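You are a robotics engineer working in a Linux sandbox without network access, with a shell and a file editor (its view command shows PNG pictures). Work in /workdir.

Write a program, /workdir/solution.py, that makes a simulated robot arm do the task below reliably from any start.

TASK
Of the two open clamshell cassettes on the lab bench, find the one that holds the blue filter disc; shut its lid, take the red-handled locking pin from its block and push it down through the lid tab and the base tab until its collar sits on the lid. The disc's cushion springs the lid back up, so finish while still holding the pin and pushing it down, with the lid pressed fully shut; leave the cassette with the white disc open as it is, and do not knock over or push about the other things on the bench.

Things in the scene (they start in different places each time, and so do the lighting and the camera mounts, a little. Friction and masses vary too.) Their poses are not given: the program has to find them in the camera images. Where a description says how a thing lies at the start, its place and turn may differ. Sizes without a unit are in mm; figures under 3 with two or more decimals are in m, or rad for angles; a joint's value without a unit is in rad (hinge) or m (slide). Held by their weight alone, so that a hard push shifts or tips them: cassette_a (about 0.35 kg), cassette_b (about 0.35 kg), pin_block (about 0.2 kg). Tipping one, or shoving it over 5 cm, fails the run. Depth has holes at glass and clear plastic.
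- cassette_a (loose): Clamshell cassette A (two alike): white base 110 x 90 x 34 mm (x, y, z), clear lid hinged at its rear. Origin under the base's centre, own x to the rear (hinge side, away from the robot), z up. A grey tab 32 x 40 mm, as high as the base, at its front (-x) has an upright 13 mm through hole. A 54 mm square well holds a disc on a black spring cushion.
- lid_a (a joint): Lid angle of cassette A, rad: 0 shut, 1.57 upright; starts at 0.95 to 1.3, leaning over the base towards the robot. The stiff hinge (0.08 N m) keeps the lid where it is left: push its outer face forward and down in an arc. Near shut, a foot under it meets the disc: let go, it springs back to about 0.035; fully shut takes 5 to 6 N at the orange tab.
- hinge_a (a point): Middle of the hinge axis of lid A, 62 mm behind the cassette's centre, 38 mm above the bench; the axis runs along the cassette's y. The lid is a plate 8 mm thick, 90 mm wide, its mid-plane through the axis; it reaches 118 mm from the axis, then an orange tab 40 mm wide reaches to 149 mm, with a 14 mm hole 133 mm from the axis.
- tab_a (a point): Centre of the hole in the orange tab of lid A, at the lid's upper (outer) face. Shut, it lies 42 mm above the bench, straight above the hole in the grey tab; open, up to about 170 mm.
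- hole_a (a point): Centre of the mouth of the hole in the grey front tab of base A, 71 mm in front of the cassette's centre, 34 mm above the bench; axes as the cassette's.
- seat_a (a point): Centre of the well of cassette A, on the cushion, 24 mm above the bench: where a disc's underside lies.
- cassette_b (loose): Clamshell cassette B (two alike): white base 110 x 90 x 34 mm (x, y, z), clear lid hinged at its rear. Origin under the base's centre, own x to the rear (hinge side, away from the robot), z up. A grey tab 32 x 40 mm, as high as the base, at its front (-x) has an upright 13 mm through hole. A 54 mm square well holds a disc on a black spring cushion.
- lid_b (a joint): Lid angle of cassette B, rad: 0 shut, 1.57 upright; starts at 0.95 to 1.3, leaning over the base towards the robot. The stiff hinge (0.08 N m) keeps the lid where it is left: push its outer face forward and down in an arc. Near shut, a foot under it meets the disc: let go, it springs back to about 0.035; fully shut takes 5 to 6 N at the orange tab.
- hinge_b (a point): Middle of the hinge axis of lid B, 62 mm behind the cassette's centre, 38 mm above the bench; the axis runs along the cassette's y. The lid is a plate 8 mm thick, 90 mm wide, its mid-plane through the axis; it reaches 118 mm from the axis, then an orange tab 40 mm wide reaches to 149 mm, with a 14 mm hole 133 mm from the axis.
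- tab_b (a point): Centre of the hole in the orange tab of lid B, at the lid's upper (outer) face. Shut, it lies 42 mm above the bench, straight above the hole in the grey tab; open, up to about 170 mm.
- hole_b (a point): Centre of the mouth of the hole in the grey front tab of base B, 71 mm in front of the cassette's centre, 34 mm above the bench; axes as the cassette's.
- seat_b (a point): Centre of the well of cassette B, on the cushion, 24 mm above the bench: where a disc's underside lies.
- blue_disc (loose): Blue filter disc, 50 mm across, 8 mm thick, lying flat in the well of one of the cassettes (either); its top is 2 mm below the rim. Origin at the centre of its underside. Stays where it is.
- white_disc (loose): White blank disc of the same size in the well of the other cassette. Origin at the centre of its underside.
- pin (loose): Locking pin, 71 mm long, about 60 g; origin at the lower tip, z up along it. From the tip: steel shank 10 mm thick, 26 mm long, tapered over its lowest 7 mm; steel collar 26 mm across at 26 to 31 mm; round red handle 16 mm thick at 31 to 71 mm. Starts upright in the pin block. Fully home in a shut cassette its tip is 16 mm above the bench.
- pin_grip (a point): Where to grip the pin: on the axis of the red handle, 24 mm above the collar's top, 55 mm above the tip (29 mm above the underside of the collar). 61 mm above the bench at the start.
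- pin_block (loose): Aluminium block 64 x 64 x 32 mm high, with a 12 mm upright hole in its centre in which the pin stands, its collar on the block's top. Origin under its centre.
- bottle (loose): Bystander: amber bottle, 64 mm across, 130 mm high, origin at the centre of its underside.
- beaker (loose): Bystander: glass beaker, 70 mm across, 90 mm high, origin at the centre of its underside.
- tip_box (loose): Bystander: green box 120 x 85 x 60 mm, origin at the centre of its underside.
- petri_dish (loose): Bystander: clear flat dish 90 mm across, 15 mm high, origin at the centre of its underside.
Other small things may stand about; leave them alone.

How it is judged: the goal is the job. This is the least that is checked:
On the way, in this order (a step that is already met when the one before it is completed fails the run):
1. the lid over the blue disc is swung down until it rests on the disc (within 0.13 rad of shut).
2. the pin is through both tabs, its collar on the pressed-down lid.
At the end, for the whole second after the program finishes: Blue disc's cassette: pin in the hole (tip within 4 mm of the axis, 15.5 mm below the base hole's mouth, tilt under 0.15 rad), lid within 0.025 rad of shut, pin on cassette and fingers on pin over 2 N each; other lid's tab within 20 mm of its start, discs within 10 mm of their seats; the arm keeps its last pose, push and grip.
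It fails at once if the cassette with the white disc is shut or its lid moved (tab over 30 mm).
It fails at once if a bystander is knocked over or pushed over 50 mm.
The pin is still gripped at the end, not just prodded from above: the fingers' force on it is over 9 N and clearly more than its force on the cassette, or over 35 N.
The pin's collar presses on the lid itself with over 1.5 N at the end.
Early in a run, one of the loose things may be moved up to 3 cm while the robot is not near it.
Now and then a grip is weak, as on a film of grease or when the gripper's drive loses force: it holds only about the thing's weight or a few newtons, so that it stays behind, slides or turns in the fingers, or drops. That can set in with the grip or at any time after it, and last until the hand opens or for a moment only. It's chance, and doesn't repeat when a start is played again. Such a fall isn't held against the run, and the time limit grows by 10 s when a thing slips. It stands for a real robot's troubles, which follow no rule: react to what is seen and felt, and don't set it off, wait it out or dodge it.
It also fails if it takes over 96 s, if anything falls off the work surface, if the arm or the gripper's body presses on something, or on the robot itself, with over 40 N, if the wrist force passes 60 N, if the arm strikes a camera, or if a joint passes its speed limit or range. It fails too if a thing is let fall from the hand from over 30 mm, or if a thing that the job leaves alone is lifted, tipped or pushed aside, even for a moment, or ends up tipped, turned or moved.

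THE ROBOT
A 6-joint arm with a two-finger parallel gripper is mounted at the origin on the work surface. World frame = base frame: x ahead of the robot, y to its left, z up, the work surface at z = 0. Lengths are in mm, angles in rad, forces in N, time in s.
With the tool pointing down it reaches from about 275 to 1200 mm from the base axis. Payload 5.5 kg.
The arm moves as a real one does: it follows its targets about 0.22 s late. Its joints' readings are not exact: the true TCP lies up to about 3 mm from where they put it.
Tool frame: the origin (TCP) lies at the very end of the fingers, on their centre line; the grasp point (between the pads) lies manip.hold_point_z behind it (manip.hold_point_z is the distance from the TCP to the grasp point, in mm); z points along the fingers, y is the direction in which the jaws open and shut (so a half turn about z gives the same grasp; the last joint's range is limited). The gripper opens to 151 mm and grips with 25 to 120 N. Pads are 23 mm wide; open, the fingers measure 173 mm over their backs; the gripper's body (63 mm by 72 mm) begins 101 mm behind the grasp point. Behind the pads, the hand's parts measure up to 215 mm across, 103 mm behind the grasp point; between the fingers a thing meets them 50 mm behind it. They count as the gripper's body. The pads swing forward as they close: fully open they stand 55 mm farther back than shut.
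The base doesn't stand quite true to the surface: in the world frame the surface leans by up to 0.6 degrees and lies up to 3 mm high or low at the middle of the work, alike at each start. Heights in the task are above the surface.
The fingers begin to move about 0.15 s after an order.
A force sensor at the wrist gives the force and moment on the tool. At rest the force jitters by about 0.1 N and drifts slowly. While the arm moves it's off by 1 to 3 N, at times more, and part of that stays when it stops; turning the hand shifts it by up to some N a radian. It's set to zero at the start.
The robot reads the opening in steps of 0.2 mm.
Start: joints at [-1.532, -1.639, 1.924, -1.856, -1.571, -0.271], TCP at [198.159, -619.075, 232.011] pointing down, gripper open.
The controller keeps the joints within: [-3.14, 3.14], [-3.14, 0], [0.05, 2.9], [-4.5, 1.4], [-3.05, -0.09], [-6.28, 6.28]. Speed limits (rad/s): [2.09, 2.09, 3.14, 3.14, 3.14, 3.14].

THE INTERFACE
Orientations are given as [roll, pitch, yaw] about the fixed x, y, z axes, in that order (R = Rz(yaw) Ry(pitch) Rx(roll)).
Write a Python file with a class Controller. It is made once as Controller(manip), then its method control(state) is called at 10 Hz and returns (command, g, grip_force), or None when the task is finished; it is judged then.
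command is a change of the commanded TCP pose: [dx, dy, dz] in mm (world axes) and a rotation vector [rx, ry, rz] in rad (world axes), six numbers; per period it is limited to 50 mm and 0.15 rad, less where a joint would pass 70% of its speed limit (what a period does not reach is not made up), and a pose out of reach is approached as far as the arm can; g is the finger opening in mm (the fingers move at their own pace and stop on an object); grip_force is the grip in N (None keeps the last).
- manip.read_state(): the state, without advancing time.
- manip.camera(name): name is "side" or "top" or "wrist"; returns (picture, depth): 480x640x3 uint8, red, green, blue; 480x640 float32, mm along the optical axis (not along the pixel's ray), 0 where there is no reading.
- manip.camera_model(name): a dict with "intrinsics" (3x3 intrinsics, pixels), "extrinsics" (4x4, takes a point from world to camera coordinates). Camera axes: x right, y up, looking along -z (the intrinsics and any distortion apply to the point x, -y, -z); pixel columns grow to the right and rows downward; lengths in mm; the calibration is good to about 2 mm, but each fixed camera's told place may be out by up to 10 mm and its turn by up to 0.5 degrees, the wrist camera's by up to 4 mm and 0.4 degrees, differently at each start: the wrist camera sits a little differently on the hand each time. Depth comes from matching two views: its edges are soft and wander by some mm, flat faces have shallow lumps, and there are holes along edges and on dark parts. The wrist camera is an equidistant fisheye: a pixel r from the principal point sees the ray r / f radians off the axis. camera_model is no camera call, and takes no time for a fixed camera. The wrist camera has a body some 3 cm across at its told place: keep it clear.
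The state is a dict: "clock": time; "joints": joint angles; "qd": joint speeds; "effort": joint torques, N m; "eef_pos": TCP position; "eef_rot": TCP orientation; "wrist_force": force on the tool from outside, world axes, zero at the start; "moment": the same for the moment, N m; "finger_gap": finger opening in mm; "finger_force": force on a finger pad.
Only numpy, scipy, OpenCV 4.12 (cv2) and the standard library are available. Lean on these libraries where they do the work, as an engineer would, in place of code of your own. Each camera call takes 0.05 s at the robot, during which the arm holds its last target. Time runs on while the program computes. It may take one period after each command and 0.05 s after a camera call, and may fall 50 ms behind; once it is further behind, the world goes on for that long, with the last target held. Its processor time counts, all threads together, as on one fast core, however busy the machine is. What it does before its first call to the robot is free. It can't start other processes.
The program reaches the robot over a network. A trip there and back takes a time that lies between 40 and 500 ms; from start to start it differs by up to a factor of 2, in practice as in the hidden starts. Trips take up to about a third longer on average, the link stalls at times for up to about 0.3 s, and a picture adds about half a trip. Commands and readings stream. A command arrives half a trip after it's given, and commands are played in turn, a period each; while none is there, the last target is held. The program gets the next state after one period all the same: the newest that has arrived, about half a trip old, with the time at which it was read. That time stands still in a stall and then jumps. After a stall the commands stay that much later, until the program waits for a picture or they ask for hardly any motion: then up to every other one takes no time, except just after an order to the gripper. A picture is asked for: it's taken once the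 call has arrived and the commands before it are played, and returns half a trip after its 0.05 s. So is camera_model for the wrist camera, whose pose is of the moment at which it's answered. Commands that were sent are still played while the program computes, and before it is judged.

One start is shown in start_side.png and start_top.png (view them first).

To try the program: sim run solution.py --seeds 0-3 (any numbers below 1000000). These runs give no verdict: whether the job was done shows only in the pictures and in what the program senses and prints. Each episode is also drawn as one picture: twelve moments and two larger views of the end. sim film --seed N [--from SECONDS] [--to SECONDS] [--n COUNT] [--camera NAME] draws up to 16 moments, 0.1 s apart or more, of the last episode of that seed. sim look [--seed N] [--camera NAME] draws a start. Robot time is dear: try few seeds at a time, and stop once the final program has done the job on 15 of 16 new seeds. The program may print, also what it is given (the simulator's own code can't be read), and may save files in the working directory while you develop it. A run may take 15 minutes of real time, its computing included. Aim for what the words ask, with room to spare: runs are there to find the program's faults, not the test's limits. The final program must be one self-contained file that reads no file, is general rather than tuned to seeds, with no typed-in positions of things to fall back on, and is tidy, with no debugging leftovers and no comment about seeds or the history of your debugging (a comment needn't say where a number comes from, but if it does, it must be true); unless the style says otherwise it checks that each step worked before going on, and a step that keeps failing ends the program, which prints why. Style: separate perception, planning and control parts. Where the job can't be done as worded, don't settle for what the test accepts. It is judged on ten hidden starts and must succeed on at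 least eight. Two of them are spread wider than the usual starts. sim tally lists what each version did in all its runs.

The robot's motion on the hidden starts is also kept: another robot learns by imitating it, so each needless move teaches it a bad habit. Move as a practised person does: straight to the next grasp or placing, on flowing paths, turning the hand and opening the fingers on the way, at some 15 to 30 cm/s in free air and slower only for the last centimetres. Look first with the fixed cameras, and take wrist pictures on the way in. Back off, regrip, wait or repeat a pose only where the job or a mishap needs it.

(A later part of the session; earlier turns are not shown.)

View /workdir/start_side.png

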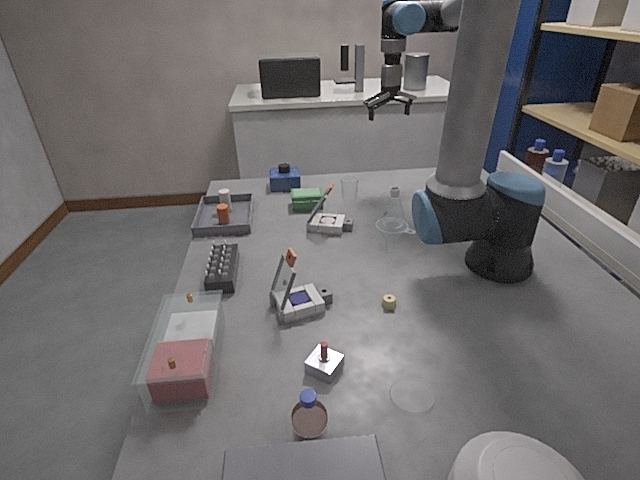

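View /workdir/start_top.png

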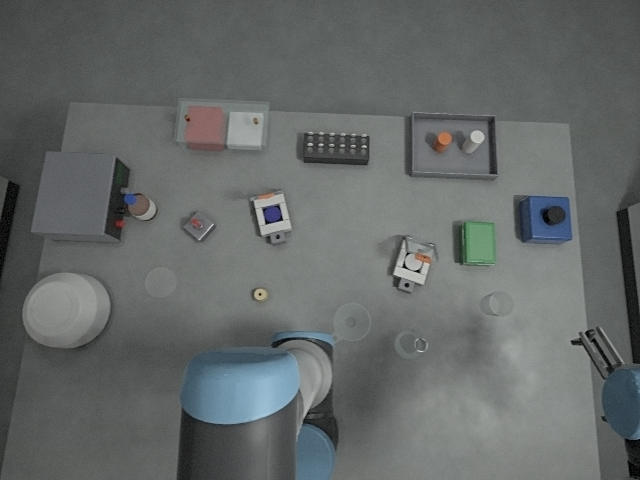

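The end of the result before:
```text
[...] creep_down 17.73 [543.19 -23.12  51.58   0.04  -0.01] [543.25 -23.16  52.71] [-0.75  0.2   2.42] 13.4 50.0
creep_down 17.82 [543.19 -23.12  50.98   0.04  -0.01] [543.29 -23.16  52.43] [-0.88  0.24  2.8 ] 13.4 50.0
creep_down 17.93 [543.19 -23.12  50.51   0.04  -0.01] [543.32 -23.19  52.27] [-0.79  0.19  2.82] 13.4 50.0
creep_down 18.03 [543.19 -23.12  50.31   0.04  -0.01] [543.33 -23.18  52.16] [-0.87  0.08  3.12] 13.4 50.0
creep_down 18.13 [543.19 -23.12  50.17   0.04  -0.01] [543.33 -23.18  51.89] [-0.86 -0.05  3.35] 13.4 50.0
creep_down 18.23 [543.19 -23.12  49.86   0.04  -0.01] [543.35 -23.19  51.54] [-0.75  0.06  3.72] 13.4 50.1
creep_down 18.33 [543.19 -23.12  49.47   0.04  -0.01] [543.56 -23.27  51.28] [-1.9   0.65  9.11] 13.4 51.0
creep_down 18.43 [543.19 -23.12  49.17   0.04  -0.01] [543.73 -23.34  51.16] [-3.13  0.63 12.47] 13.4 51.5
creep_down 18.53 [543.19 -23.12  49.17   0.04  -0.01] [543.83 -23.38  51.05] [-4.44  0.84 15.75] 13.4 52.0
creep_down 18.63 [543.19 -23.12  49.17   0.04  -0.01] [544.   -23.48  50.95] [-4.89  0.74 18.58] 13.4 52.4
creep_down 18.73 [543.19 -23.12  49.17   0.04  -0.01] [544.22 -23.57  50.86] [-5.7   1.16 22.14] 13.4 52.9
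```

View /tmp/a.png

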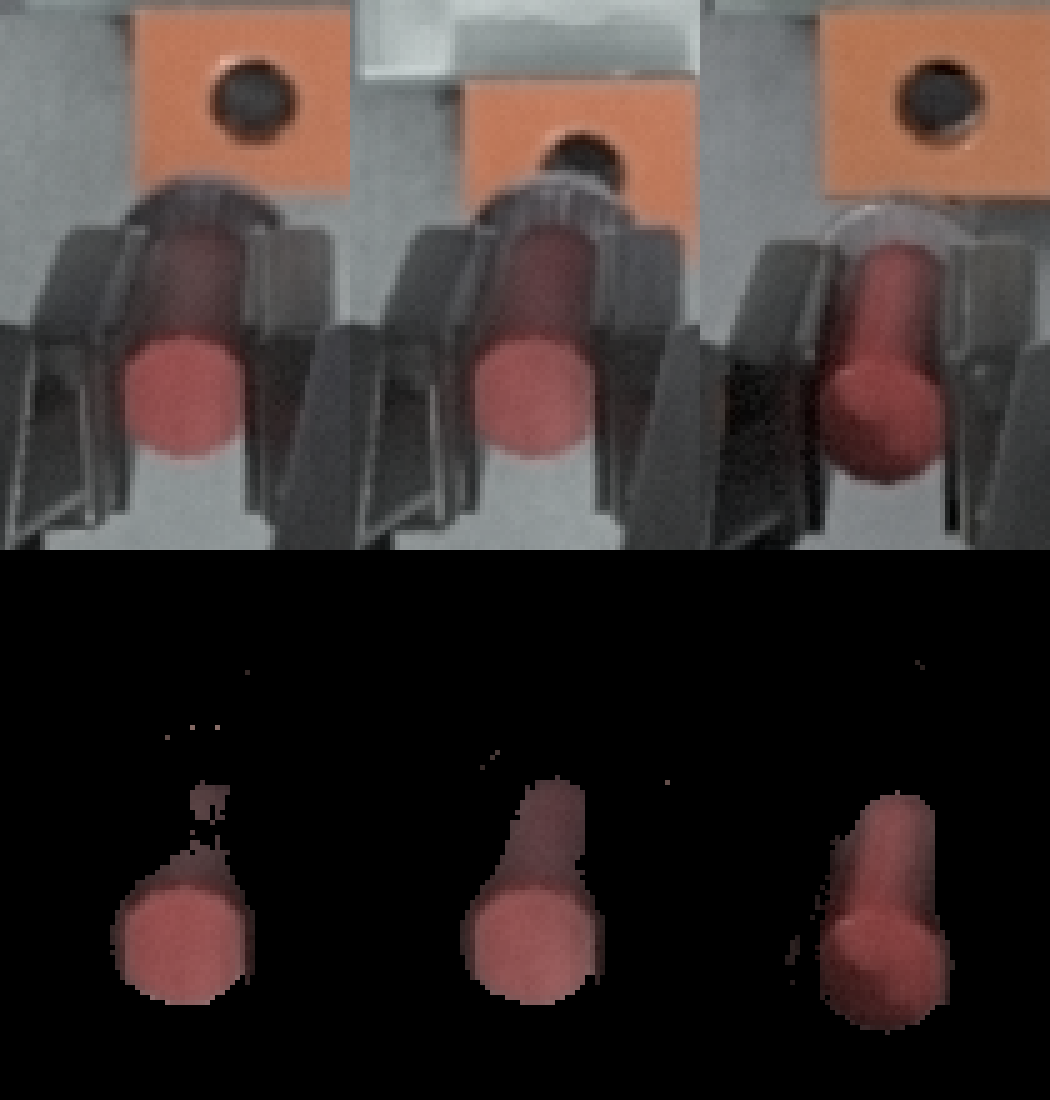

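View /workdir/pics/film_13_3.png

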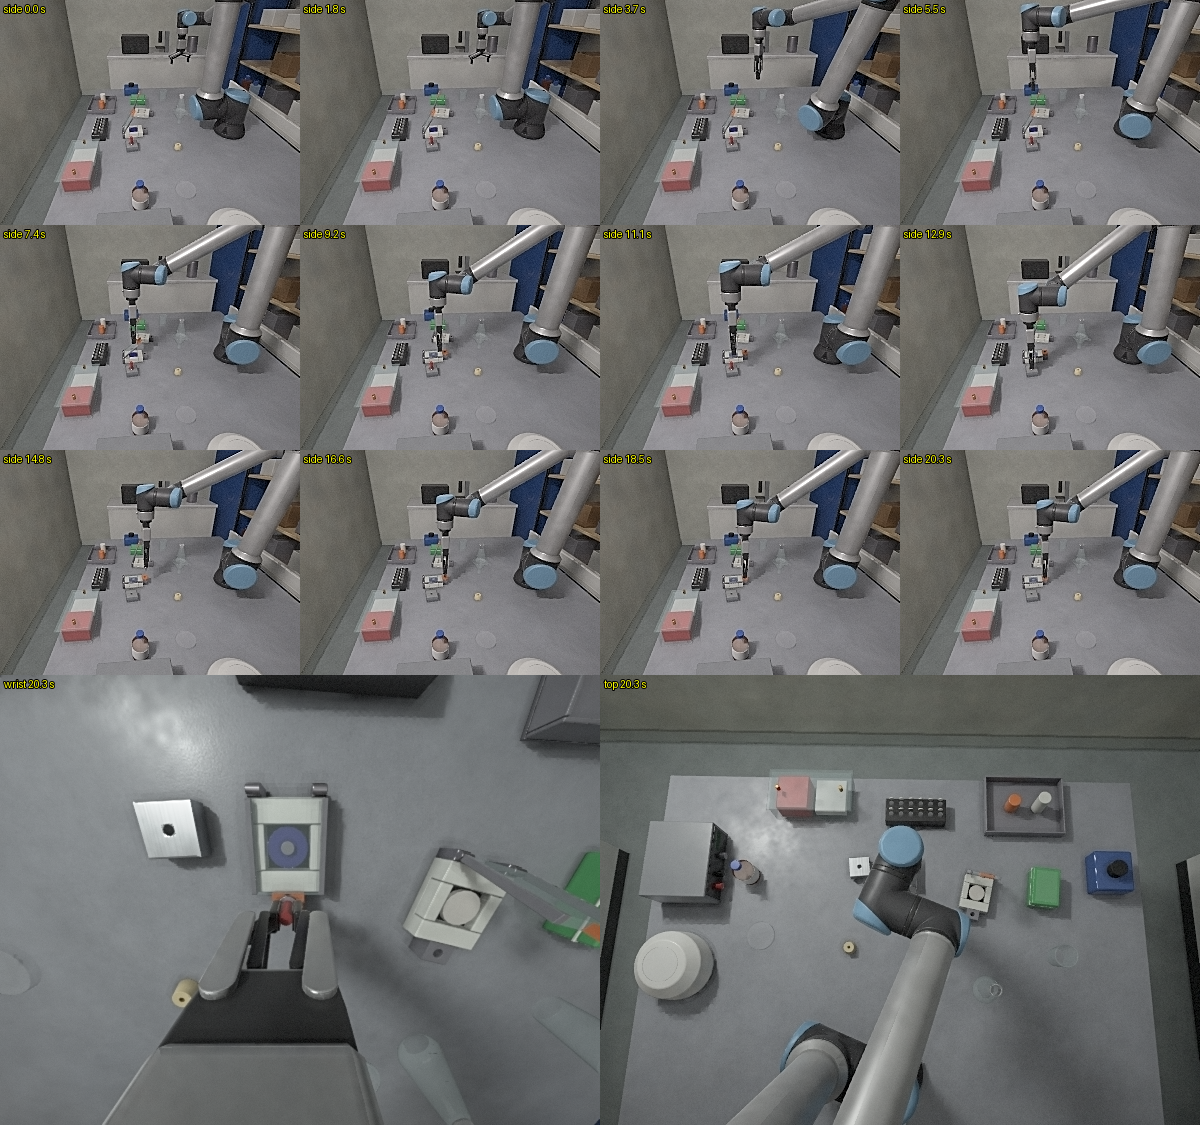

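```bash
cat > /tmp/e.py <<'E'
from ed import *
edit([
(between('def fit_handle','def shank_misfit'),'''def handle_surface(view, pin):
    """Depth points where the handle of a pin should face the camera, whatever their colour."""
    to_camera = unit(view.origin - pin.at(PIN_GRIP))
    across = unit(np.cross(pin.axis, to_camera))
    facing = np.cross(across, pin.axis)
    side = pin.at(np.linspace(PIN_HANDLE + 4, PIN_LENGTH - 6, 16)) + HANDLE_RADIUS * facing
    wanted = [side + offset * across for offset in (-1.5, 0, 1.5)]
    if pin.axis @ to_camera > 0.5:
        wanted.append(pin.at(PIN_LENGTH) + 3 * CIRCLE @ [across, facing])
    wanted = np.vstack(wanted)
    cols, rows = np.round(view.project(wanted)).astype(int).clip(0, [639, 479]).T
    points = view.points[rows, cols]
    return points[np.linalg.norm(points - wanted, axis=1) < 20].astype(float)


def fit_handle(view, patch, pin_from, guess, spread, outline_weight=1.0):
    """Fit the handle's cylinder to a patch's outline and to the depth picture.

    pin_from turns parameters into a Pin; spread is how far each may be off its
    guess.  Returns the parameters and the mean misfit.
    """
    extent = (patch.outline @ CIRCLE.T).max(0)
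    half_length = (PIN_LENGTH - PIN_HANDLE) / 2

    def misfit(params, surface):
        pin = pin_from(params)
        across = unit(np.cross(pin.axis, view.origin - pin.tip))
        rim = HANDLE_RADIUS * CIRCLE @ [across, np.cross(pin.axis, across)]
        pixels = view.project(np.vstack([pin.at(PIN_HANDLE) + rim, pin.at(PIN_LENGTH) + rim]))
        beyond = (pixels @ CIRCLE.T).max(0) - extent
        # Glare can bleach a part of the handle, so the patch may well be too small.
        beyond = np.where(beyond > 0, 1.5 * np.tanh(beyond / 1.5), beyond)
        offset = surface - pin.at(PIN_HANDLE + half_length)
        along = offset @ pin.axis
        radial = np.linalg.norm(offset - np.outer(along, pin.axis), axis=1)
        return np.r_[outline_weight * beyond,
                     np.maximum(radial - HANDLE_RADIUS, np.abs(along) - half_length),
                     (params - guess) / spread]

    params, surface = guess, patch.surface[::max(1, len(patch.surface) // 80)]
    for _ in range(3):
        result = least_squares(misfit, params, args=(surface,), loss="soft_l1", x_scale=spread, max_nfev=15)
        params, surface = result.x, handle_surface(view, pin_from(result.x))
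    return params, float(np.abs(result.fun).mean())


'''),
('view.bench_z(params) > 65','view.bench_z(params) > 70'),
('np.linspace(1.7, 3.5, 50)','np.linspace(1.3, 2.6, 50)'),
('home + [0, 0, 0.5, 0, 0]','home - [0, 0, 0.8, 0, 0]'),
('PUSH_FORCE = 11.0','PUSH_FORCE = 10.0'),
])
E
cd /tmp && python3 e.py; cd /workdir
cat > /tmp/a.py <<'E'
import sys;sys.path[:0]=['/tmp','/workdir']
from t import *
import solution as S
ofit=S.fit_handle
def fh(*a,**k):
    r=ofit(*a,**k);q=a[2](r[0]);print('     fit',r[0],round(r[1],2),q.to_tool(v.pos,v.R).tip);return r
S.fit_handle=fh
for f in sorted(glob.glob('data/run_*')):
  log,vs=load(f[9:-4]);print(f)
  v=vs[3];t=time.time();measure_free_pin(v,v.pos);print(time.time()-t)
  for v in vs[4:]:
    measure_held_pin(v,v.pos,v.R,Pin(np.array([0,0,37.]),-UP))
    measure_held_pin(v,v.pos,v.R,Pin(np.array([12,0,27.]),unit(np.array([-.3,0,-1]))))
for n,f in enumerate(sorted(glob.glob('data/ex_*'))):
    log,views,mp,mr,K=pickle.load(open(f,'rb'));L=Lens(K,True)
    for tag,im,dep,rot,org,st in views:
        v=View(im,dep,L,rot,org);v.R=R=Ro.from_euler('xyz',st['eef_rot']).as_matrix();v.pos=p=st['eef_pos']
        if tag in('pin','around'): print(tag);measure_free_pin(v,p)
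        if tag in('around','gripped','hole') and (n==0 or tag!='hole'): print(tag,'held');measure_held_pin(v,p,R,Pin(np.array([0,0,37.]),-UP))
E
python3 /tmp/a.py
```

```text
data/run_467_-313.pkl
     fit [ 458.55 -317.48   73.18] 0.51 [  7.3    6.02 131.53]
0.02607560157775879
     fit [  1.81 -17.    -0.05] 0.34 [-1.05  0.   37.93]
     fit [  1.67 -16.77  -0.06] 0.36 [-1.36 -0.   38.15]
data/run_554_-170.pkl
     fit [ 559.37 -169.72   74.92] 0.48 [ 19.77  -1.8  121.07]
0.025337934494018555
     fit [  1.18 -16.95  -0.  ] 0.3 [ 1.15 -0.   38.05]
     fit [ -3.71 -25.11   1.5 ] 1.26 [ 51.14   0.   -21.03]
     fit [  1.37 -17.23   0.03] 0.36 [ 3.26 -0.   37.74]
     fit [  1.41 -16.8    0.03] 0.38 [ 3.23  0.   38.17]
data/run_627_113.pkl
     fit [626.03 120.25  75.24] 0.44 [ 13.67  -7.05 128.7 ]
0.02223491668701172
     fit [  0.38 -17.35  -0.01] 0.29 [ 0.1   0.   37.65]
     fit [  0.37 -17.35  -0.  ] 0.33 [ 0.25 -0.   37.65]
pin
     fit [627.04 120.2   74.66] 0.4 [ -1.49  -7.29 123.61]
around
     fit [626.95 120.29  74.7 ] 0.38 [ 1.77  1.18 38.45]
around held
     fit [  1.77 -16.36   0.03] 0.34 [ 3.36 -0.   38.62]
gripped held
     fit [  1.5  -16.48   0.02] 0.35 [ 2.44 -0.   38.51]
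hole held
     fit [  1.6  -16.54   0.02] 0.32 [ 2.96  0.   38.45]
pin
     fit [ 459.92 -316.51   72.74] 0.48 [ -8.2    2.45 126.04]
around
     fit [ 459.21 -316.99   72.47] 0.47 [ 2.87  1.77 38.1 ]
around held
     fit [  3.3  -17.04  -0.02] 0.33 [ 2.05  0.   37.94]
gripped held
     fit [  3.09 -17.7   -0.02] 0.31 [ 1.9   0.   37.28]
```

```bash
cat > /tmp/e.py <<'E'
from ed import *
edit([
(between('    params, misfit = fit_handle(view, max(patches','def carve_obstacles'),'''    patch = max(patches, key=lambda p: len(p.surface))
    fits = []
    for turn in (0.0, -0.35, 0.35, -0.7, 0.7):
        guess = np.array([grip[0], grip[2], expected.slant + turn])
        fits.append(fit_handle(view, patch, lambda p: held(p).to_world(pos, rot), guess,
                               np.array([5, 10, 0.2]), outline_weight=0.4))
        if fits[-1][1] < 0.55:
            break
    params, misfit = min(fits, key=lambda fit: fit[1])
    if misfit > 1.0:
        return None
    seen = held(params)
    if np.linalg.norm(seen.tip - expected.tip) < 4.0:
        # The pin has not slipped: the two estimates are about equally good.
        return Pin((seen.tip + expected.tip) / 2, unit(seen.axis + expected.axis))
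    return seen


'''),
])
E
cd /tmp && python3 e.py; cd /workdir; python3 /tmp/a.py | sed -n 6,16p
cat solution.py dbg_tail.py > dbg.py; sim run dbg.py --seeds 20-21 | grep -v "^    0.0 "
cat > drop_tail.py <<'E'

def inject(s,st,c):
    j=s.job
    if c is not None and j.held is not None and not G.get('dropped'):
        G.setdefault('p0',s.arm.pose.copy())
        if np.linalg.norm(s.arm.pose[:2]-G['p0'][:2])>DROP_AT: G['dropped']=1;G['n']=3;print('INJECTED DROP',st['clock'])
    if c is not None and G.get('n',0)>0:
        G['n']-=1;return c[0],19.,c[2]
    return c
DROP_AT=80
E
cat solution.py dbg_tail.py drop_tail.py > drop.py; sim run drop.py --seeds 11-12 | grep -v "^    0.0 "
```

```text
data/run_554_-170.pkl
     fit [ 559.37 -169.72   74.92] 0.48 [ 19.77  -1.8  121.07]
0.024192094802856445
     fit [  1.21 -16.94  -0.  ] 0.32 [ 1.01 -0.   38.06]
     fit [ -3.63 -24.94   1.53] 1.29 [ 51.32  -0.   -22.67]
     fit [-15.32 -22.96   1.68] 0.83 [ 39.36   0.   -28.87]
     fit [ -3.63 -24.93   1.53] 1.26 [ 51.32   0.   -22.68]
     fit [  1.22 -16.93  -0.  ] 0.36 [ 0.95  0.   38.07]
     fit [  1.38 -17.23   0.03] 0.38 [ 3.22 -0.   37.74]
     fit [  1.39 -16.77   0.03] 0.42 [ 3.05  0.   38.21]
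data/run_627_113.pkl
seed 20: ran (20.8 s, 0.14 s of it while the program computed)
  peaks (forces smoothed over 0.04 s; joint_speed as a share of its limit): {'wrist_N': 13.99, 'joint_speed': 0.2}
  printed:
    name 516_-15 [  85.39   14.83 -219.67]
    5.1 locate_cassette -> Cassette(origin=array([ 607. , -182.5,   -1.9]), yaw=np.float64(0.275), score=0.6252654790878296, lid_angle=1.1820088356767156) 
    7.7-8.2 creep_down True pose [ 570.02 -192.93   41.78    0.28    0.  ] z 43.2 F [0.71 1.11 2.44] gap 0.0 ff 1
    0.0-8.2 shut_lid  pose [ 570.02 -192.93   41.78    0.28    0.  ] z 43.2 F [0.71 1.11 2.44] gap 0.0 ff 1
    11.1 measure_free_pin -> (array([516.82,  -6.02,   2.96]), array([0., 0., 1.])) 
    11.1-12.9 grasp  pose [516.82  -6.02  39.96   0.28   0.  ] z 40.5 F [-1.39  0.31  8.44] gap 13.4 ff 50
    16.2 measure_held_pin -> (array([ 0.31,  0.  , 37.39]), array([-0.,  0., -1.])) ('exp', array([-0., -0., 37.]))
    16.2 locate_lid_hole -> [ 533.53 -205.97   42.87] 
    12.9-17.6 insert_pin  pose [ 533.34 -206.03   74.77    0.28    0.  ] z 75.6 F [-0.03 -0.11  0.24] gap 13.4 ff 50
    18.5-18.9 creep_down True pose [ 533.34 -206.03   49.12    0.28    0.  ] z 50.1 F [-1.37  0.7  10.3 ] gap 13.4 ff 51
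    17.6-19.2 press_home  pose [ 533.34 -206.03   49.12    0.28    0.  ] z 50.0 F [-2.1   1.07 13.57] gap 13.4 ff 52
    Done: the pin is home and pressed down with 14 N.
    tip height 16.1
seed 21: ran (19.41 s, 0.14 s of it while the program computed)
  peaks (forces smoothed over 0.04 s; joint_speed as a share of its limit): {'wrist_N': 23.22, 'joint_speed': 0.22}
  printed:
    name 462_-60 [  84.4    14.25 -220.88]
    4.6 locate_cassette -> Cassette(origin=array([ 483.5 , -184.  ,   -3.01]), yaw=np.float64(-0.255), score=0.3745139241218567, lid_angle=0.9305620122640949) 
    6.9-7.4 creep_down True pose [ 446.32 -174.31   40.67   -0.26    0.  ] z 42.2 F [1.32 0.44 3.39] gap 0.0 ff 2
    0.0-7.4 shut_lid  pose [ 446.32 -174.31   40.67   -0.26    0.  ] z 42.2 F [1.32 0.44 3.39] gap 0.0 ff 2
    9.6 measure_free_pin -> (array([457.43, -67.23,   3.03]), array([0., 0., 1.])) 
    9.6-11.4 grasp  pose [457.43 -67.23  40.03  -0.26   0.  ] z 40.6 F [-1.4   0.83  8.64] gap 13.4 ff 50
    14.8 measure_held_pin -> (array([ 0.28,  0.  , 37.16]), array([-0.01,  0.  , -1.  ])) ('exp', array([ 0., -0., 37.]))
    14.8 locate_lid_hole -> [ 412.36 -161.72   43.11] 
    11.4-16.2 insert_pin  pose [ 412.37 -161.73   74.77   -0.26    0.01] z 75.7 F [ 0.19  0.11 -0.53] gap 13.4 ff 50
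    17.0-17.5 creep_down True pose [ 412.37 -161.73   48.76   -0.26    0.01] z 50.1 F [-4.15  3.04 18.31] gap 13.4 ff 52
    16.2-17.9 press_home  pose [ 412.37 -161.73   48.76   -0.26    0.01] z 50.0 F [-5.    3.07 22.6 ] gap 13.4 ff 53
    Done: the pin is home and pressed down with 23 N.
    tip height 16.4
seed 20 drawn, picture: /workdir/pics/film_15_20.png
seed 21 drawn, picture: /workdir/pics/film_15_21.png
2 run
seed 11: ran (34.69 s, 0.38 s of it while the program computed)
  peaks (forces smoothed over 0.04 s; joint_speed as a share of its limit): {'wrist_N': 22.49, 'joint_speed': 0.45}
  printed:
    name 417_109 [  88.78   13.45 -222.87]
    5.0 locate_cassette -> Cassette(origin=array([ 588.5 , -176.5 ,   -2.07]), yaw=np.float64(-0.22499999999999998), score=0.5359055995941162, lid_angle=1.0611862614504939) 
    7.5-8.0 creep_down True pose [ 551.04 -167.93   41.6    -0.22    0.  ] z 43.6 F [0.3  0.78 2.03] gap 0.0 ff 1
    0.0-8.0 shut_lid  pose [ 551.04 -167.93   41.6    -0.22    0.  ] z 43.6 F [0.3  0.78 2.03] gap 0.0 ff 1
    10.9 measure_free_pin -> (array([427.31, 109.12,   3.48]), array([0., 0., 1.])) 
    10.9-12.7 grasp  pose [427.31 109.12  40.48  -0.22   0.  ] z 41.1 F [-1.31  0.64  7.49] gap 13.4 ff 50
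    INJECTED DROP 13.65
    Trying again: the pin slipped out of the fingers
    15.5 find_stray_pin -> [485.22 -35.73  11.09] 
    17.4 measure_free_pin -> (array([455.77,  26.37,  14.39]), array([ 0.41, -0.9 , -0.13])) 
    17.4 can_lean_over -> True 
    22.1 measure_free_pin -> (array([456.97,  28.4 ,  13.41]), array([ 0.38, -0.92, -0.12])) 
    22.1-23.7 grasp  pose [473.94 -12.16   9.51   1.97  -0.8 ] z 9.8 F [-0.23  0.    9.34] gap 10.9 ff 52
    28.8 measure_held_pin -> (array([32.68,  0.  , 30.27]), array([-0.78, -0.  , -0.63])) ('exp', array([33.42,  0.  , 28.82]))
    28.8 locate_lid_hole -> [ 515.65 -161.36   44.83] 
    23.7-30.3 insert_pin  pose [ 518.24 -162.69   83.77   -0.48    0.89] z 84.9 F [ 0.02 -0.02 -0.05] gap 9.8 ff 54
    31.1-32.8 creep_down True pose [ 518.24 -162.69   54.71   -0.48    0.89] z 56.3 F [-0.19  0.32 11.04] gap 9.8 ff 55
    30.3-33.1 press_home  pose [ 518.24 -162.69   54.71   -0.48    0.89] z 56.0 F [-0.08  0.36 18.87] gap 9.8 ff 55
    Done: the pin is home and pressed down with 19 N.
    tip height 13.3
seed 12: ran (49.23 s, 0.33 s of it while the program computed)
  peaks (forces smoothed over 0.04 s; joint_speed as a share of its limit): {'wrist_N': 22.25, 'joint_speed': 0.5}
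  printed:
    name 484_370 [  84.59   15.44 -219.27]
    5.2 locate_cassette -> Cassette(origin=array([ 620.5 , -156.  ,    0.71]), yaw=np.float64(-0.19999999999999996), score=0.6237640380859375, lid_angle=1.2270052992942593) 
    7.8-9.0 creep_down True pose [ 582.84 -148.37   42.78   -0.2     0.  ] z 44.1 F [-0.38  0.64  2.28] gap 0.0 ff 1
    0.0-9.0 shut_lid  pose [ 582.84 -148.37   42.78   -0.2     0.  ] z 44.1 F [-0.38  0.64  2.28] gap 0.0 ff 1
    13.3 measure_free_pin -> (array([480.96, 366.69,   3.96]), array([0., 0., 1.])) 
    13.3-15.0 grasp  pose [480.96 366.69  40.96  -0.2    0.  ] z 41.4 F [-0.43 -0.76 10.19] gap 13.4 ff 50
    INJECTED DROP 16.1417
    Trying again: the pin slipped out of the fingers
    18.1 find_stray_pin -> [514.89 152.76  16.26] 
    20.5 measure_free_pin -> (array([507.76, 204.06,  16.65]), array([ 0.1 , -0.98, -0.16])) 
    20.5 can_lean_over -> False 
    23.0-24.6 grasp  pose [512.92 154.96   1.75  -1.47   0.  ] z 2.1 F [-4.24  0.3  16.75] gap 12.5 ff 39
    28.2-28.8 release  pose [432.24  34.91   4.25  -1.33   0.  ] z 4.3 F [-0.15  0.03  0.2 ] gap 26.9 ff 0
    32.2 measure_free_pin -> (array([416.93,  82.08,  15.69]), array([ 0.31, -0.94, -0.14])) 
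    32.2 can_lean_over -> True 
    36.6 measure_free_pin -> (array([418.82,  83.21,  15.09]), array([ 0.26, -0.96, -0.12])) 
    36.6-38.4 grasp  pose [430.34  40.81  10.98   1.84  -0.8 ] z 11.3 F [-0.38 -0.11 10.49] gap 10.6 ff 52
    43.5 measure_held_pin -> (array([34.  ,  0.  , 28.76]), array([-0.79,  0.  , -0.62])) ('exp', array([33.55, -0.  , 28.66]))
    43.5 locate_lid_hole -> [ 545.35 -144.86   45.33] 
    38.4-45.0 insert_pin  pose [ 546.53 -145.86   84.33   -0.7     0.9 ] z 85.9 F [ 0.32  0.1  -0.07] gap 10.6 ff 51
    45.8-47.3 creep_down True pose [ 546.53 -145.86   56.42   -0.7     0.9 ] z 58.0 F [-1.77  0.5  10.32] gap 10.6 ff 52
    45.0-47.6 press_home  pose [ 546.53 -145.86   56.42   -0.7     0.9 ] z 57.8 F [-1.99  0.18 17.84] gap 10.6 ff 52
    Done: the pin is home and pressed down with 18 N.
    tip height 14.2
seed 11 drawn, picture: /workdir/pics/film_17_11.png
seed 12 drawn, picture: /workdir/pics/film_17_12.png
2 run
```

View /workdir/pics/film_17_11.png

View /workdir/pics/film_17_12.png

```bash
cd /workdir; cat > /tmp/a.py <<'E'
import sys;sys.path[:0]=['/tmp','/workdir']
from t import *
for f in sorted(glob.glob('data/run_*')):
  log,vs=load(f[9:-4]);print(f,[int(st['eef_pos'][2]) for tag,st,p in log[::3]])
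log,vs=load('417_109');show(log,30.8,34)
log,vs=load('484_370');show(log,23.8,25.2)
log,vs=load('462_-60');v=vs[2];cv2.imwrite('/tmp/a.png',np.hstack([v.picture[...,::-1],load('417_109')[1][-1].picture[...,::-1]]))
E
python3 /tmp/a.py
```

View /tmp/a.png

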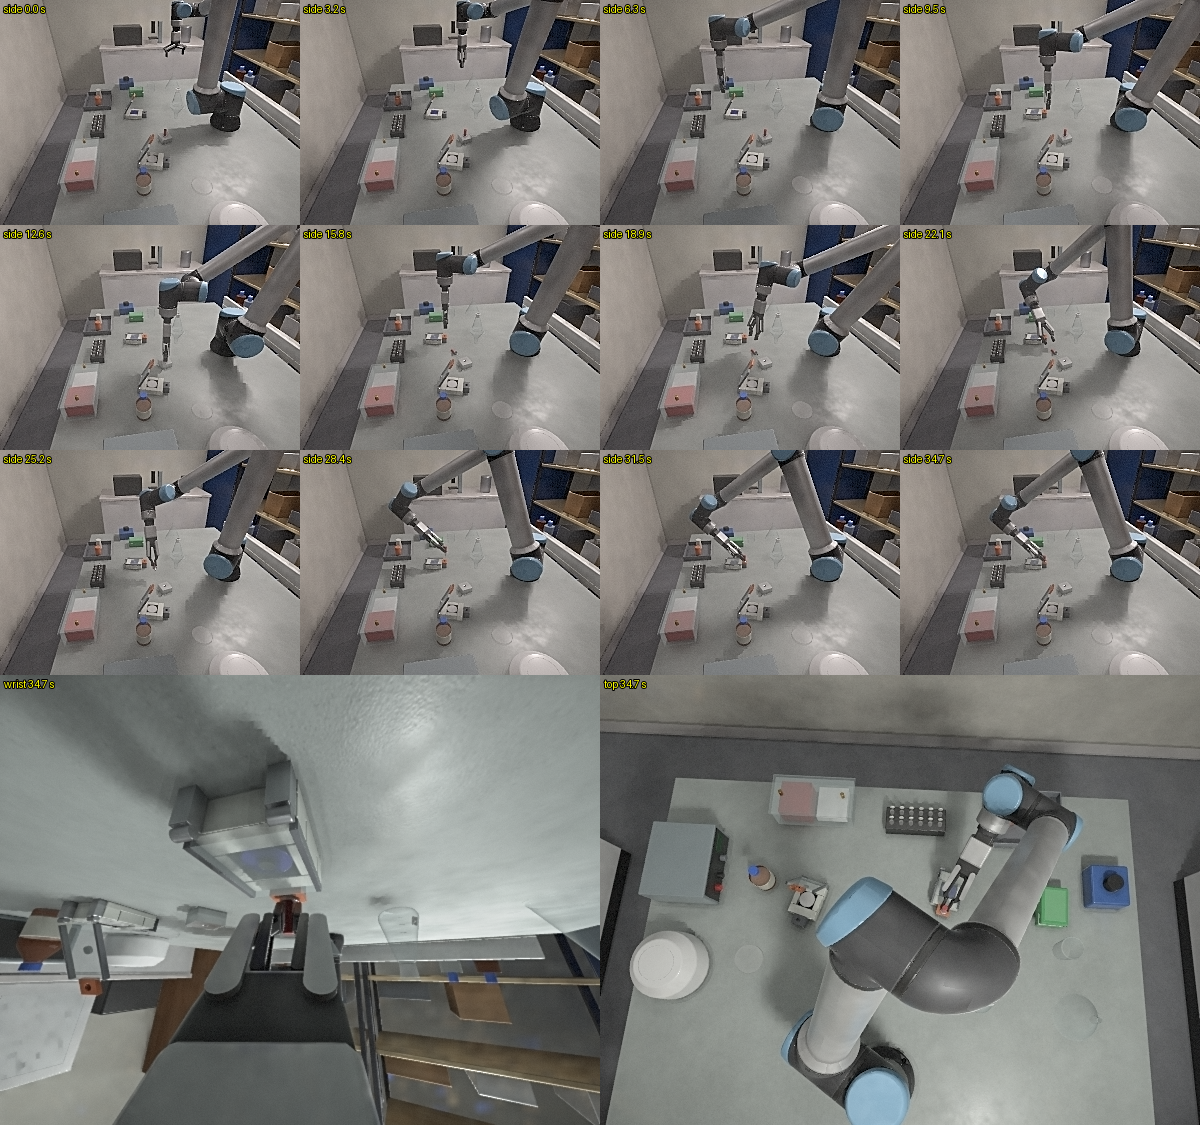

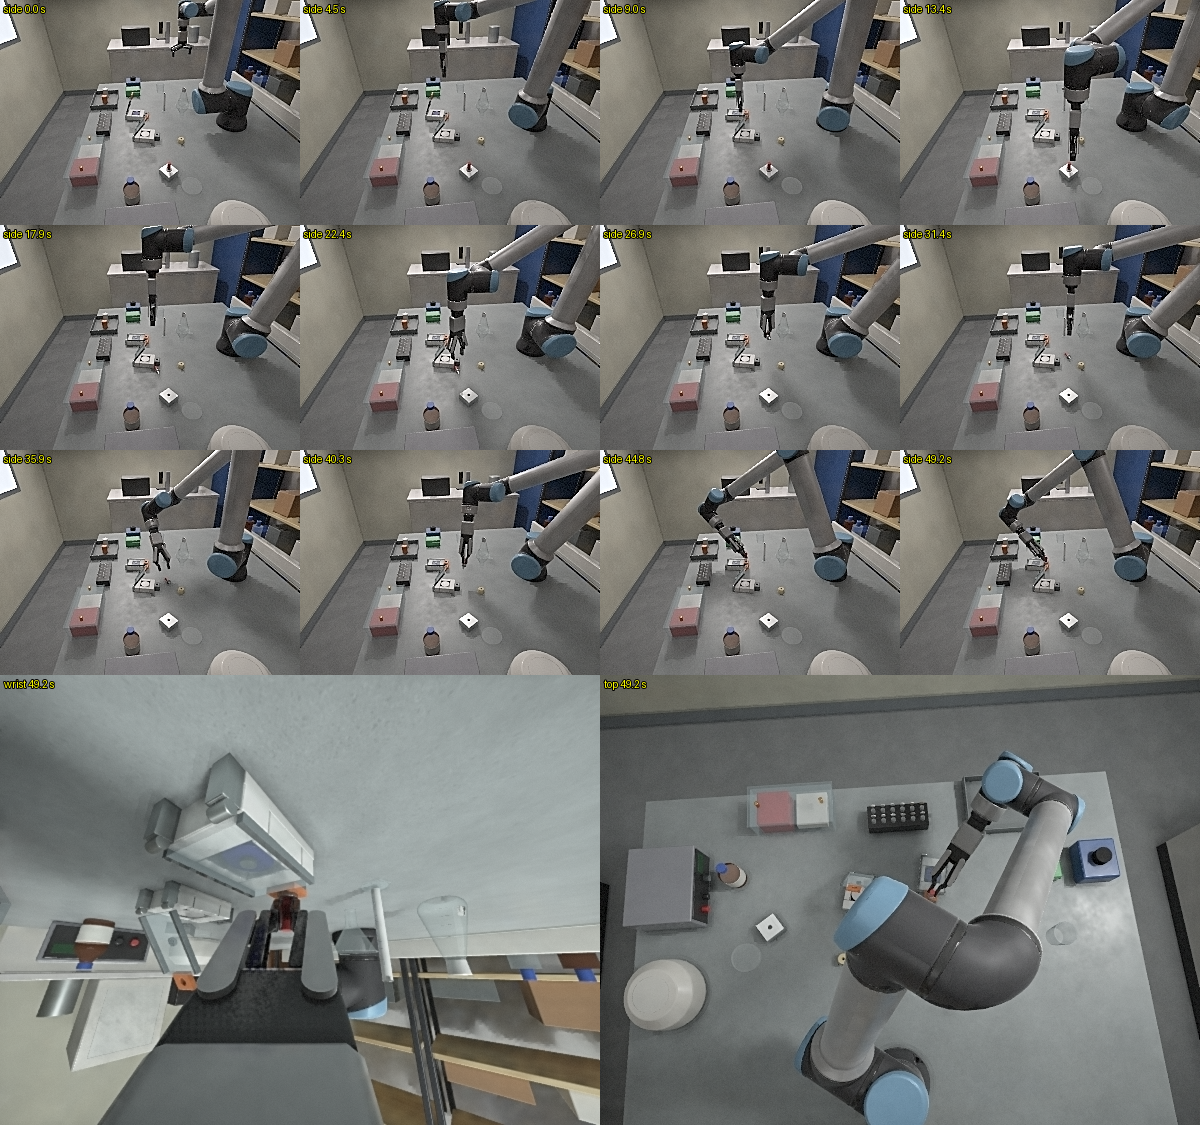

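```text
data/run_417_109.pkl [232, 232, 232, 233, 235, 237, 240, 242, 244, 246, 247, 247, 236, 211, 174, 144, 123, 93, 62, 46, 42, 42, 68, 105, 122, 125, 125, 125, 124, 124, 114, 78, 49, 41, 41, 41, 55, 95, 116, 122, 123, 123, 123, 123, 123, 124, 124, 124, 121, 112, 103, 95, 89, 84, 80, 75, 71, 67, 62, 57, 51, 51, 42, 20, 10, 9, 9, 15, 46, 74, 93, 106, 114, 120, 123, 126, 128, 129, 130, 130, 130, 130, 129, 109, 92, 84, 83, 79, 67, 59, 58, 57, 56, 56, 56]
data/run_462_-60.pkl [232, 232, 232, 235, 239, 243, 247, 251, 255, 259, 259, 247, 211, 168, 136, 110, 78, 52, 42, 41, 48, 88, 122, 134, 136, 136, 130, 93, 54, 41, 40, 40, 47, 97, 175, 253, 312, 301, 228, 160, 127, 122, 115, 93, 79, 75, 74, 65, 54, 50, 49]
data/run_467_-313.pkl [232, 232, 232, 233, 236, 238, 241, 243, 246, 248, 251, 254, 256, 259, 259, 254, 231, 193, 158, 139, 116, 86, 56, 43, 41, 42, 64, 104, 128, 133, 133, 133, 133, 133, 133, 133, 128, 93, 53, 40, 39, 39, 49, 91, 115, 122, 123, 123, 122, 123, 123, 123, 122, 107, 92, 80, 76, 75, 69, 57, 52, 51, 50, 50]
data/run_484_370.pkl [232, 232, 232, 233, 234, 236, 238, 240, 242, 243, 245, 245, 242, 225, 195, 162, 143, 121, 90, 60, 47, 44, 44, 43, 43, 66, 131, 202, 238, 244, 245, 245, 244, 227, 170, 133, 125, 120, 89, 54, 42, 41, 41, 52, 105, 182, 232, 245, 246, 246, 246, 250, 262, 250, 188, 140, 125, 124, 116, 107, 100, 94, 89, 84, 79, 73, 48, 14, 3, 2, 2, 13, 66, 138, 212, 225, 174, 102, 62, 43, 22, 8, 4, 4, 4, 15, 65, 127, 186, 230, 232, 189, 141, 125, 124, 119, 110, 101, 93, 87, 82, 77, 73, 68, 63, 58, 52, 49, 33, 16, 11, 11, 11, 22, 58, 91, 110, 120, 125, 129, 131, 132, 133, 133, 133, 133, 133, 133, 129, 108, 93, 85, 84, 81, 69, 61, 59, 58, 58, 57]
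data/run_516_-15.pkl [232, 232, 232, 234, 236, 238, 241, 243, 246, 248, 251, 254, 254, 247, 223, 187, 154, 135, 111, 79, 52, 43, 42, 49, 96, 172, 217, 221, 177, 139, 130, 127, 101, 61, 43, 40, 40, 42, 73, 147, 225, 273, 273, 223, 157, 128, 123, 113, 91, 78, 75, 74, 65, 54, 50, 50]
data/run_554_-170.pkl [232, 232, 232, 232, 232, 233, 233, 233, 233, 234, 234, 234, 234, 228, 207, 175, 146, 126, 96, 66, 47, 43, 43, 56, 95, 118, 124, 125, 124, 113, 73, 46, 41, 41, 42, 66, 103, 120, 124, 124, 124, 122, 114, 101, 86, 78, 77, 76, 76, 76, 86, 115, 124, 123, 116, 107, 90, 79, 77, 76, 66, 56, 53, 52, 51, 51, 51]
data/run_627_113.pkl [232, 231, 232, 234, 237, 239, 242, 244, 247, 249, 252, 255, 256, 255, 242, 208, 170, 143, 122, 92, 63, 47, 43, 43, 58, 101, 125, 132, 132, 132, 117, 76, 48, 41, 41, 41, 60, 96, 119, 124, 125, 125, 122, 104, 87, 78, 76, 74, 63, 54, 52, 51, 51, 50]
press_home 30.80 [ 518.24 -162.69   63.25   -0.48    0.89] [ 518.29 -162.72   82.29] [ 0.07 -0.27 -0.83] 9.8 54.2
press_home 30.90 [ 518.24 -162.69   60.9    -0.48    0.89] [ 518.3  -162.72   79.43] [ 0.67 -0.38 -0.65] 9.8 54.2
press_home 30.98 [ 518.24 -162.69   58.96   -0.48    0.89] [ 518.29 -162.72   76.23] [ 0.42 -0.37 -1.01] 9.8 54.2
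press_home 31.10 [ 518.24 -162.69   57.94   -0.48    0.89] [ 518.26 -162.71   71.23] [ 0.24  0.24 -1.29] 9.8 54.2
creep_down 31.20 [ 518.24 -162.69   57.94   -0.48    0.89] [ 518.23 -162.68   67.23] [ 0.18 -0.11 -1.16] 9.8 54.2
creep_down 31.30 [ 518.24 -162.69   57.94   -0.48    0.89] [ 518.22 -162.67   63.96] [ 0.33 -0.11 -0.98] 9.8 54.2
creep_down 31.40 [ 518.24 -162.69   57.94   -0.48    0.89] [ 518.2  -162.67   61.41] [ 0.62 -0.26 -0.05] 9.8 54.4
creep_down 31.50 [ 518.24 -162.69   57.94   -0.48    0.89] [ 518.2  -162.67   59.7 ] [ 0.52 -0.19  0.98] 9.8 54.5
creep_down 31.60 [ 518.24 -162.69   57.94   -0.48    0.89] [ 518.2  -162.68   58.78] [ 0.4  -0.24  1.69] 9.8 54.5
creep_down 31.70 [ 518.24 -162.69   57.35   -0.48    0.89] [ 518.2  -162.67   58.37] [ 0.51 -0.2   2.17] 9.8 54.5
creep_down 31.78 [ 518.24 -162.69   56.91   -0.48    0.89] [ 518.21 -162.68   58.21] [ 0.44 -0.06  2.27] 9.8 54.5
creep_down 31.90 [ 518.24 -162.69   56.73   -0.48    0.89] [ 518.21 -162.67   58.11] [ 0.45 -0.1   2.28] 9.8 54.5
creep_down 32.00 [ 518.24 -162.69   56.6    -0.48    0.89] [ 518.22 -162.68   58.04] [ 0.53 -0.22  2.48] 9.8 54.5
creep_down 32.10 [ 518.24 -162.69   56.5    -0.48    0.89] [ 518.22 -162.68   57.8 ] [ 0.36 -0.07  2.7 ] 9.8 54.5
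creep_down 32.17 [ 518.24 -162.69   56.23   -0.48    0.89] [ 518.21 -162.67   57.53] [ 0.25 -0.1   2.88] 9.8 54.5
creep_down 32.29 [ 518.24 -162.69   55.94   -0.48    0.89] [ 518.19 -162.65   57.19] [0.02 0.1  3.11] 9.8 54.5
creep_down 32.40 [ 518.24 -162.69   55.57   -0.48    0.89] [ 518.17 -162.65   56.96] [ 0.   -0.01  3.45] 9.8 54.5
creep_down 32.50 [ 518.24 -162.69   55.32   -0.48    0.89] [ 518.16 -162.64   56.81] [-0.24  0.09  3.49] 9.8 54.5
creep_down 32.60 [ 518.24 -162.69   55.14   -0.48    0.89] [ 518.15 -162.63   56.62] [-0.42  0.21  3.74] 9.8 54.4
creep_down 32.70 [ 518.24 -162.69   54.92   -0.48    0.89] [ 518.13 -162.63   56.44] [-0.11  0.18  6.44] 9.8 54.6
creep_down 32.80 [ 518.24 -162.69   54.71   -0.48    0.89] [ 518.12 -162.63   56.31] [-0.05  0.22 10.09] 9.8 54.8
creep_down 32.90 [ 518.24 -162.69   54.71   -0.48    0.89] [ 518.11 -162.63   56.19] [ 0.07  0.25 13.18] 9.8 55.0
creep_down 32.99 [ 518.24 -162.69   54.71   -0.48    0.89] [ 518.1  -162.63   56.11] [ 0.14  0.27 15.6 ] 9.8 55.2
creep_down 33.09 [ 518.24 -162.69   54.71   -0.48    0.89] [ 518.11 -162.64   56.03] [ 0.06  0.27 17.92] 9.8 55.3
grasp 23.88 [512.92 154.96   1.75  -1.47   0.  ] [513.29 154.94  35.5 ] [-0.3   0.82  0.58] 30.0 0.0
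grasp 23.98 [512.92 154.96   1.75  -1.47   0.  ] [513.21 154.94  24.67] [-0.44  0.32 -0.14] 30.0 0.0
grasp 24.08 [512.92 154.96   1.75  -1.47   0.  ] [512.97 154.95  14.75] [-0.32  0.39 -0.43] 30.0 0.0
grasp 24.18 [512.92 154.96   1.75  -1.47   0.  ] [512.9  154.95   8.97] [-0.43  0.2  -0.03] 30.0 0.0
grasp 24.27 [512.92 154.96   1.75  -1.47   0.  ] [512.82 154.95   5.01] [-0.24 -0.12 -0.21] 30.0 0.0
grasp 24.38 [512.92 154.96   1.75  -1.47   0.  ] [512.84 154.96   3.04] [-0.27 -0.1  -0.02] 30.0 0.0
grasp 24.48 [512.92 154.96   1.75  -1.47   0.  ] [512.87 154.96   2.29] [-0.15 -0.07  0.08] 27.5 0.0
grasp 24.58 [512.92 154.96   1.75  -1.47   0.  ] [513.01 154.96   2.06] [-4.21  0.35 16.92] 12.5 39.2
grasp 24.68 [512.92 154.96   4.67  -1.47   0.  ] [513.65 154.99   2.39] [-0.11  0.63  8.27] 11.3 50.7
grasp 24.78 [512.92 154.96  13.4   -1.47   0.  ] [513.68 154.98   2.37] [-0.73  0.76  9.21] 11.3 50.7
grasp 24.88 [512.92 154.96  27.97  -1.47   0.  ] [513.69 154.97   2.36] [-0.91  0.68  9.65] 11.3 50.8
grasp 24.96 [512.92 154.96  48.36  -1.47   0.  ] [513.7  154.98   2.36] [-0.88  0.72  9.63] 11.3 50.8
grasp 25.07 [512.92 154.96  74.37  -1.46   0.  ] [513.37 154.96   2.72] [-0.16 -0.05  0.2 ] 11.3 50.7
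grasp 25.18 [512.92 154.96 101.94  -1.46   0.  ] [512.71 154.96   5.86] [-0.25  0.27 -1.81] 11.3 50.7
[ WARN:0@1.624] global loadsave.cpp:1063 imwrite_ Unsupported depth image for selected encoder is fallbacked to CV_8U.
```

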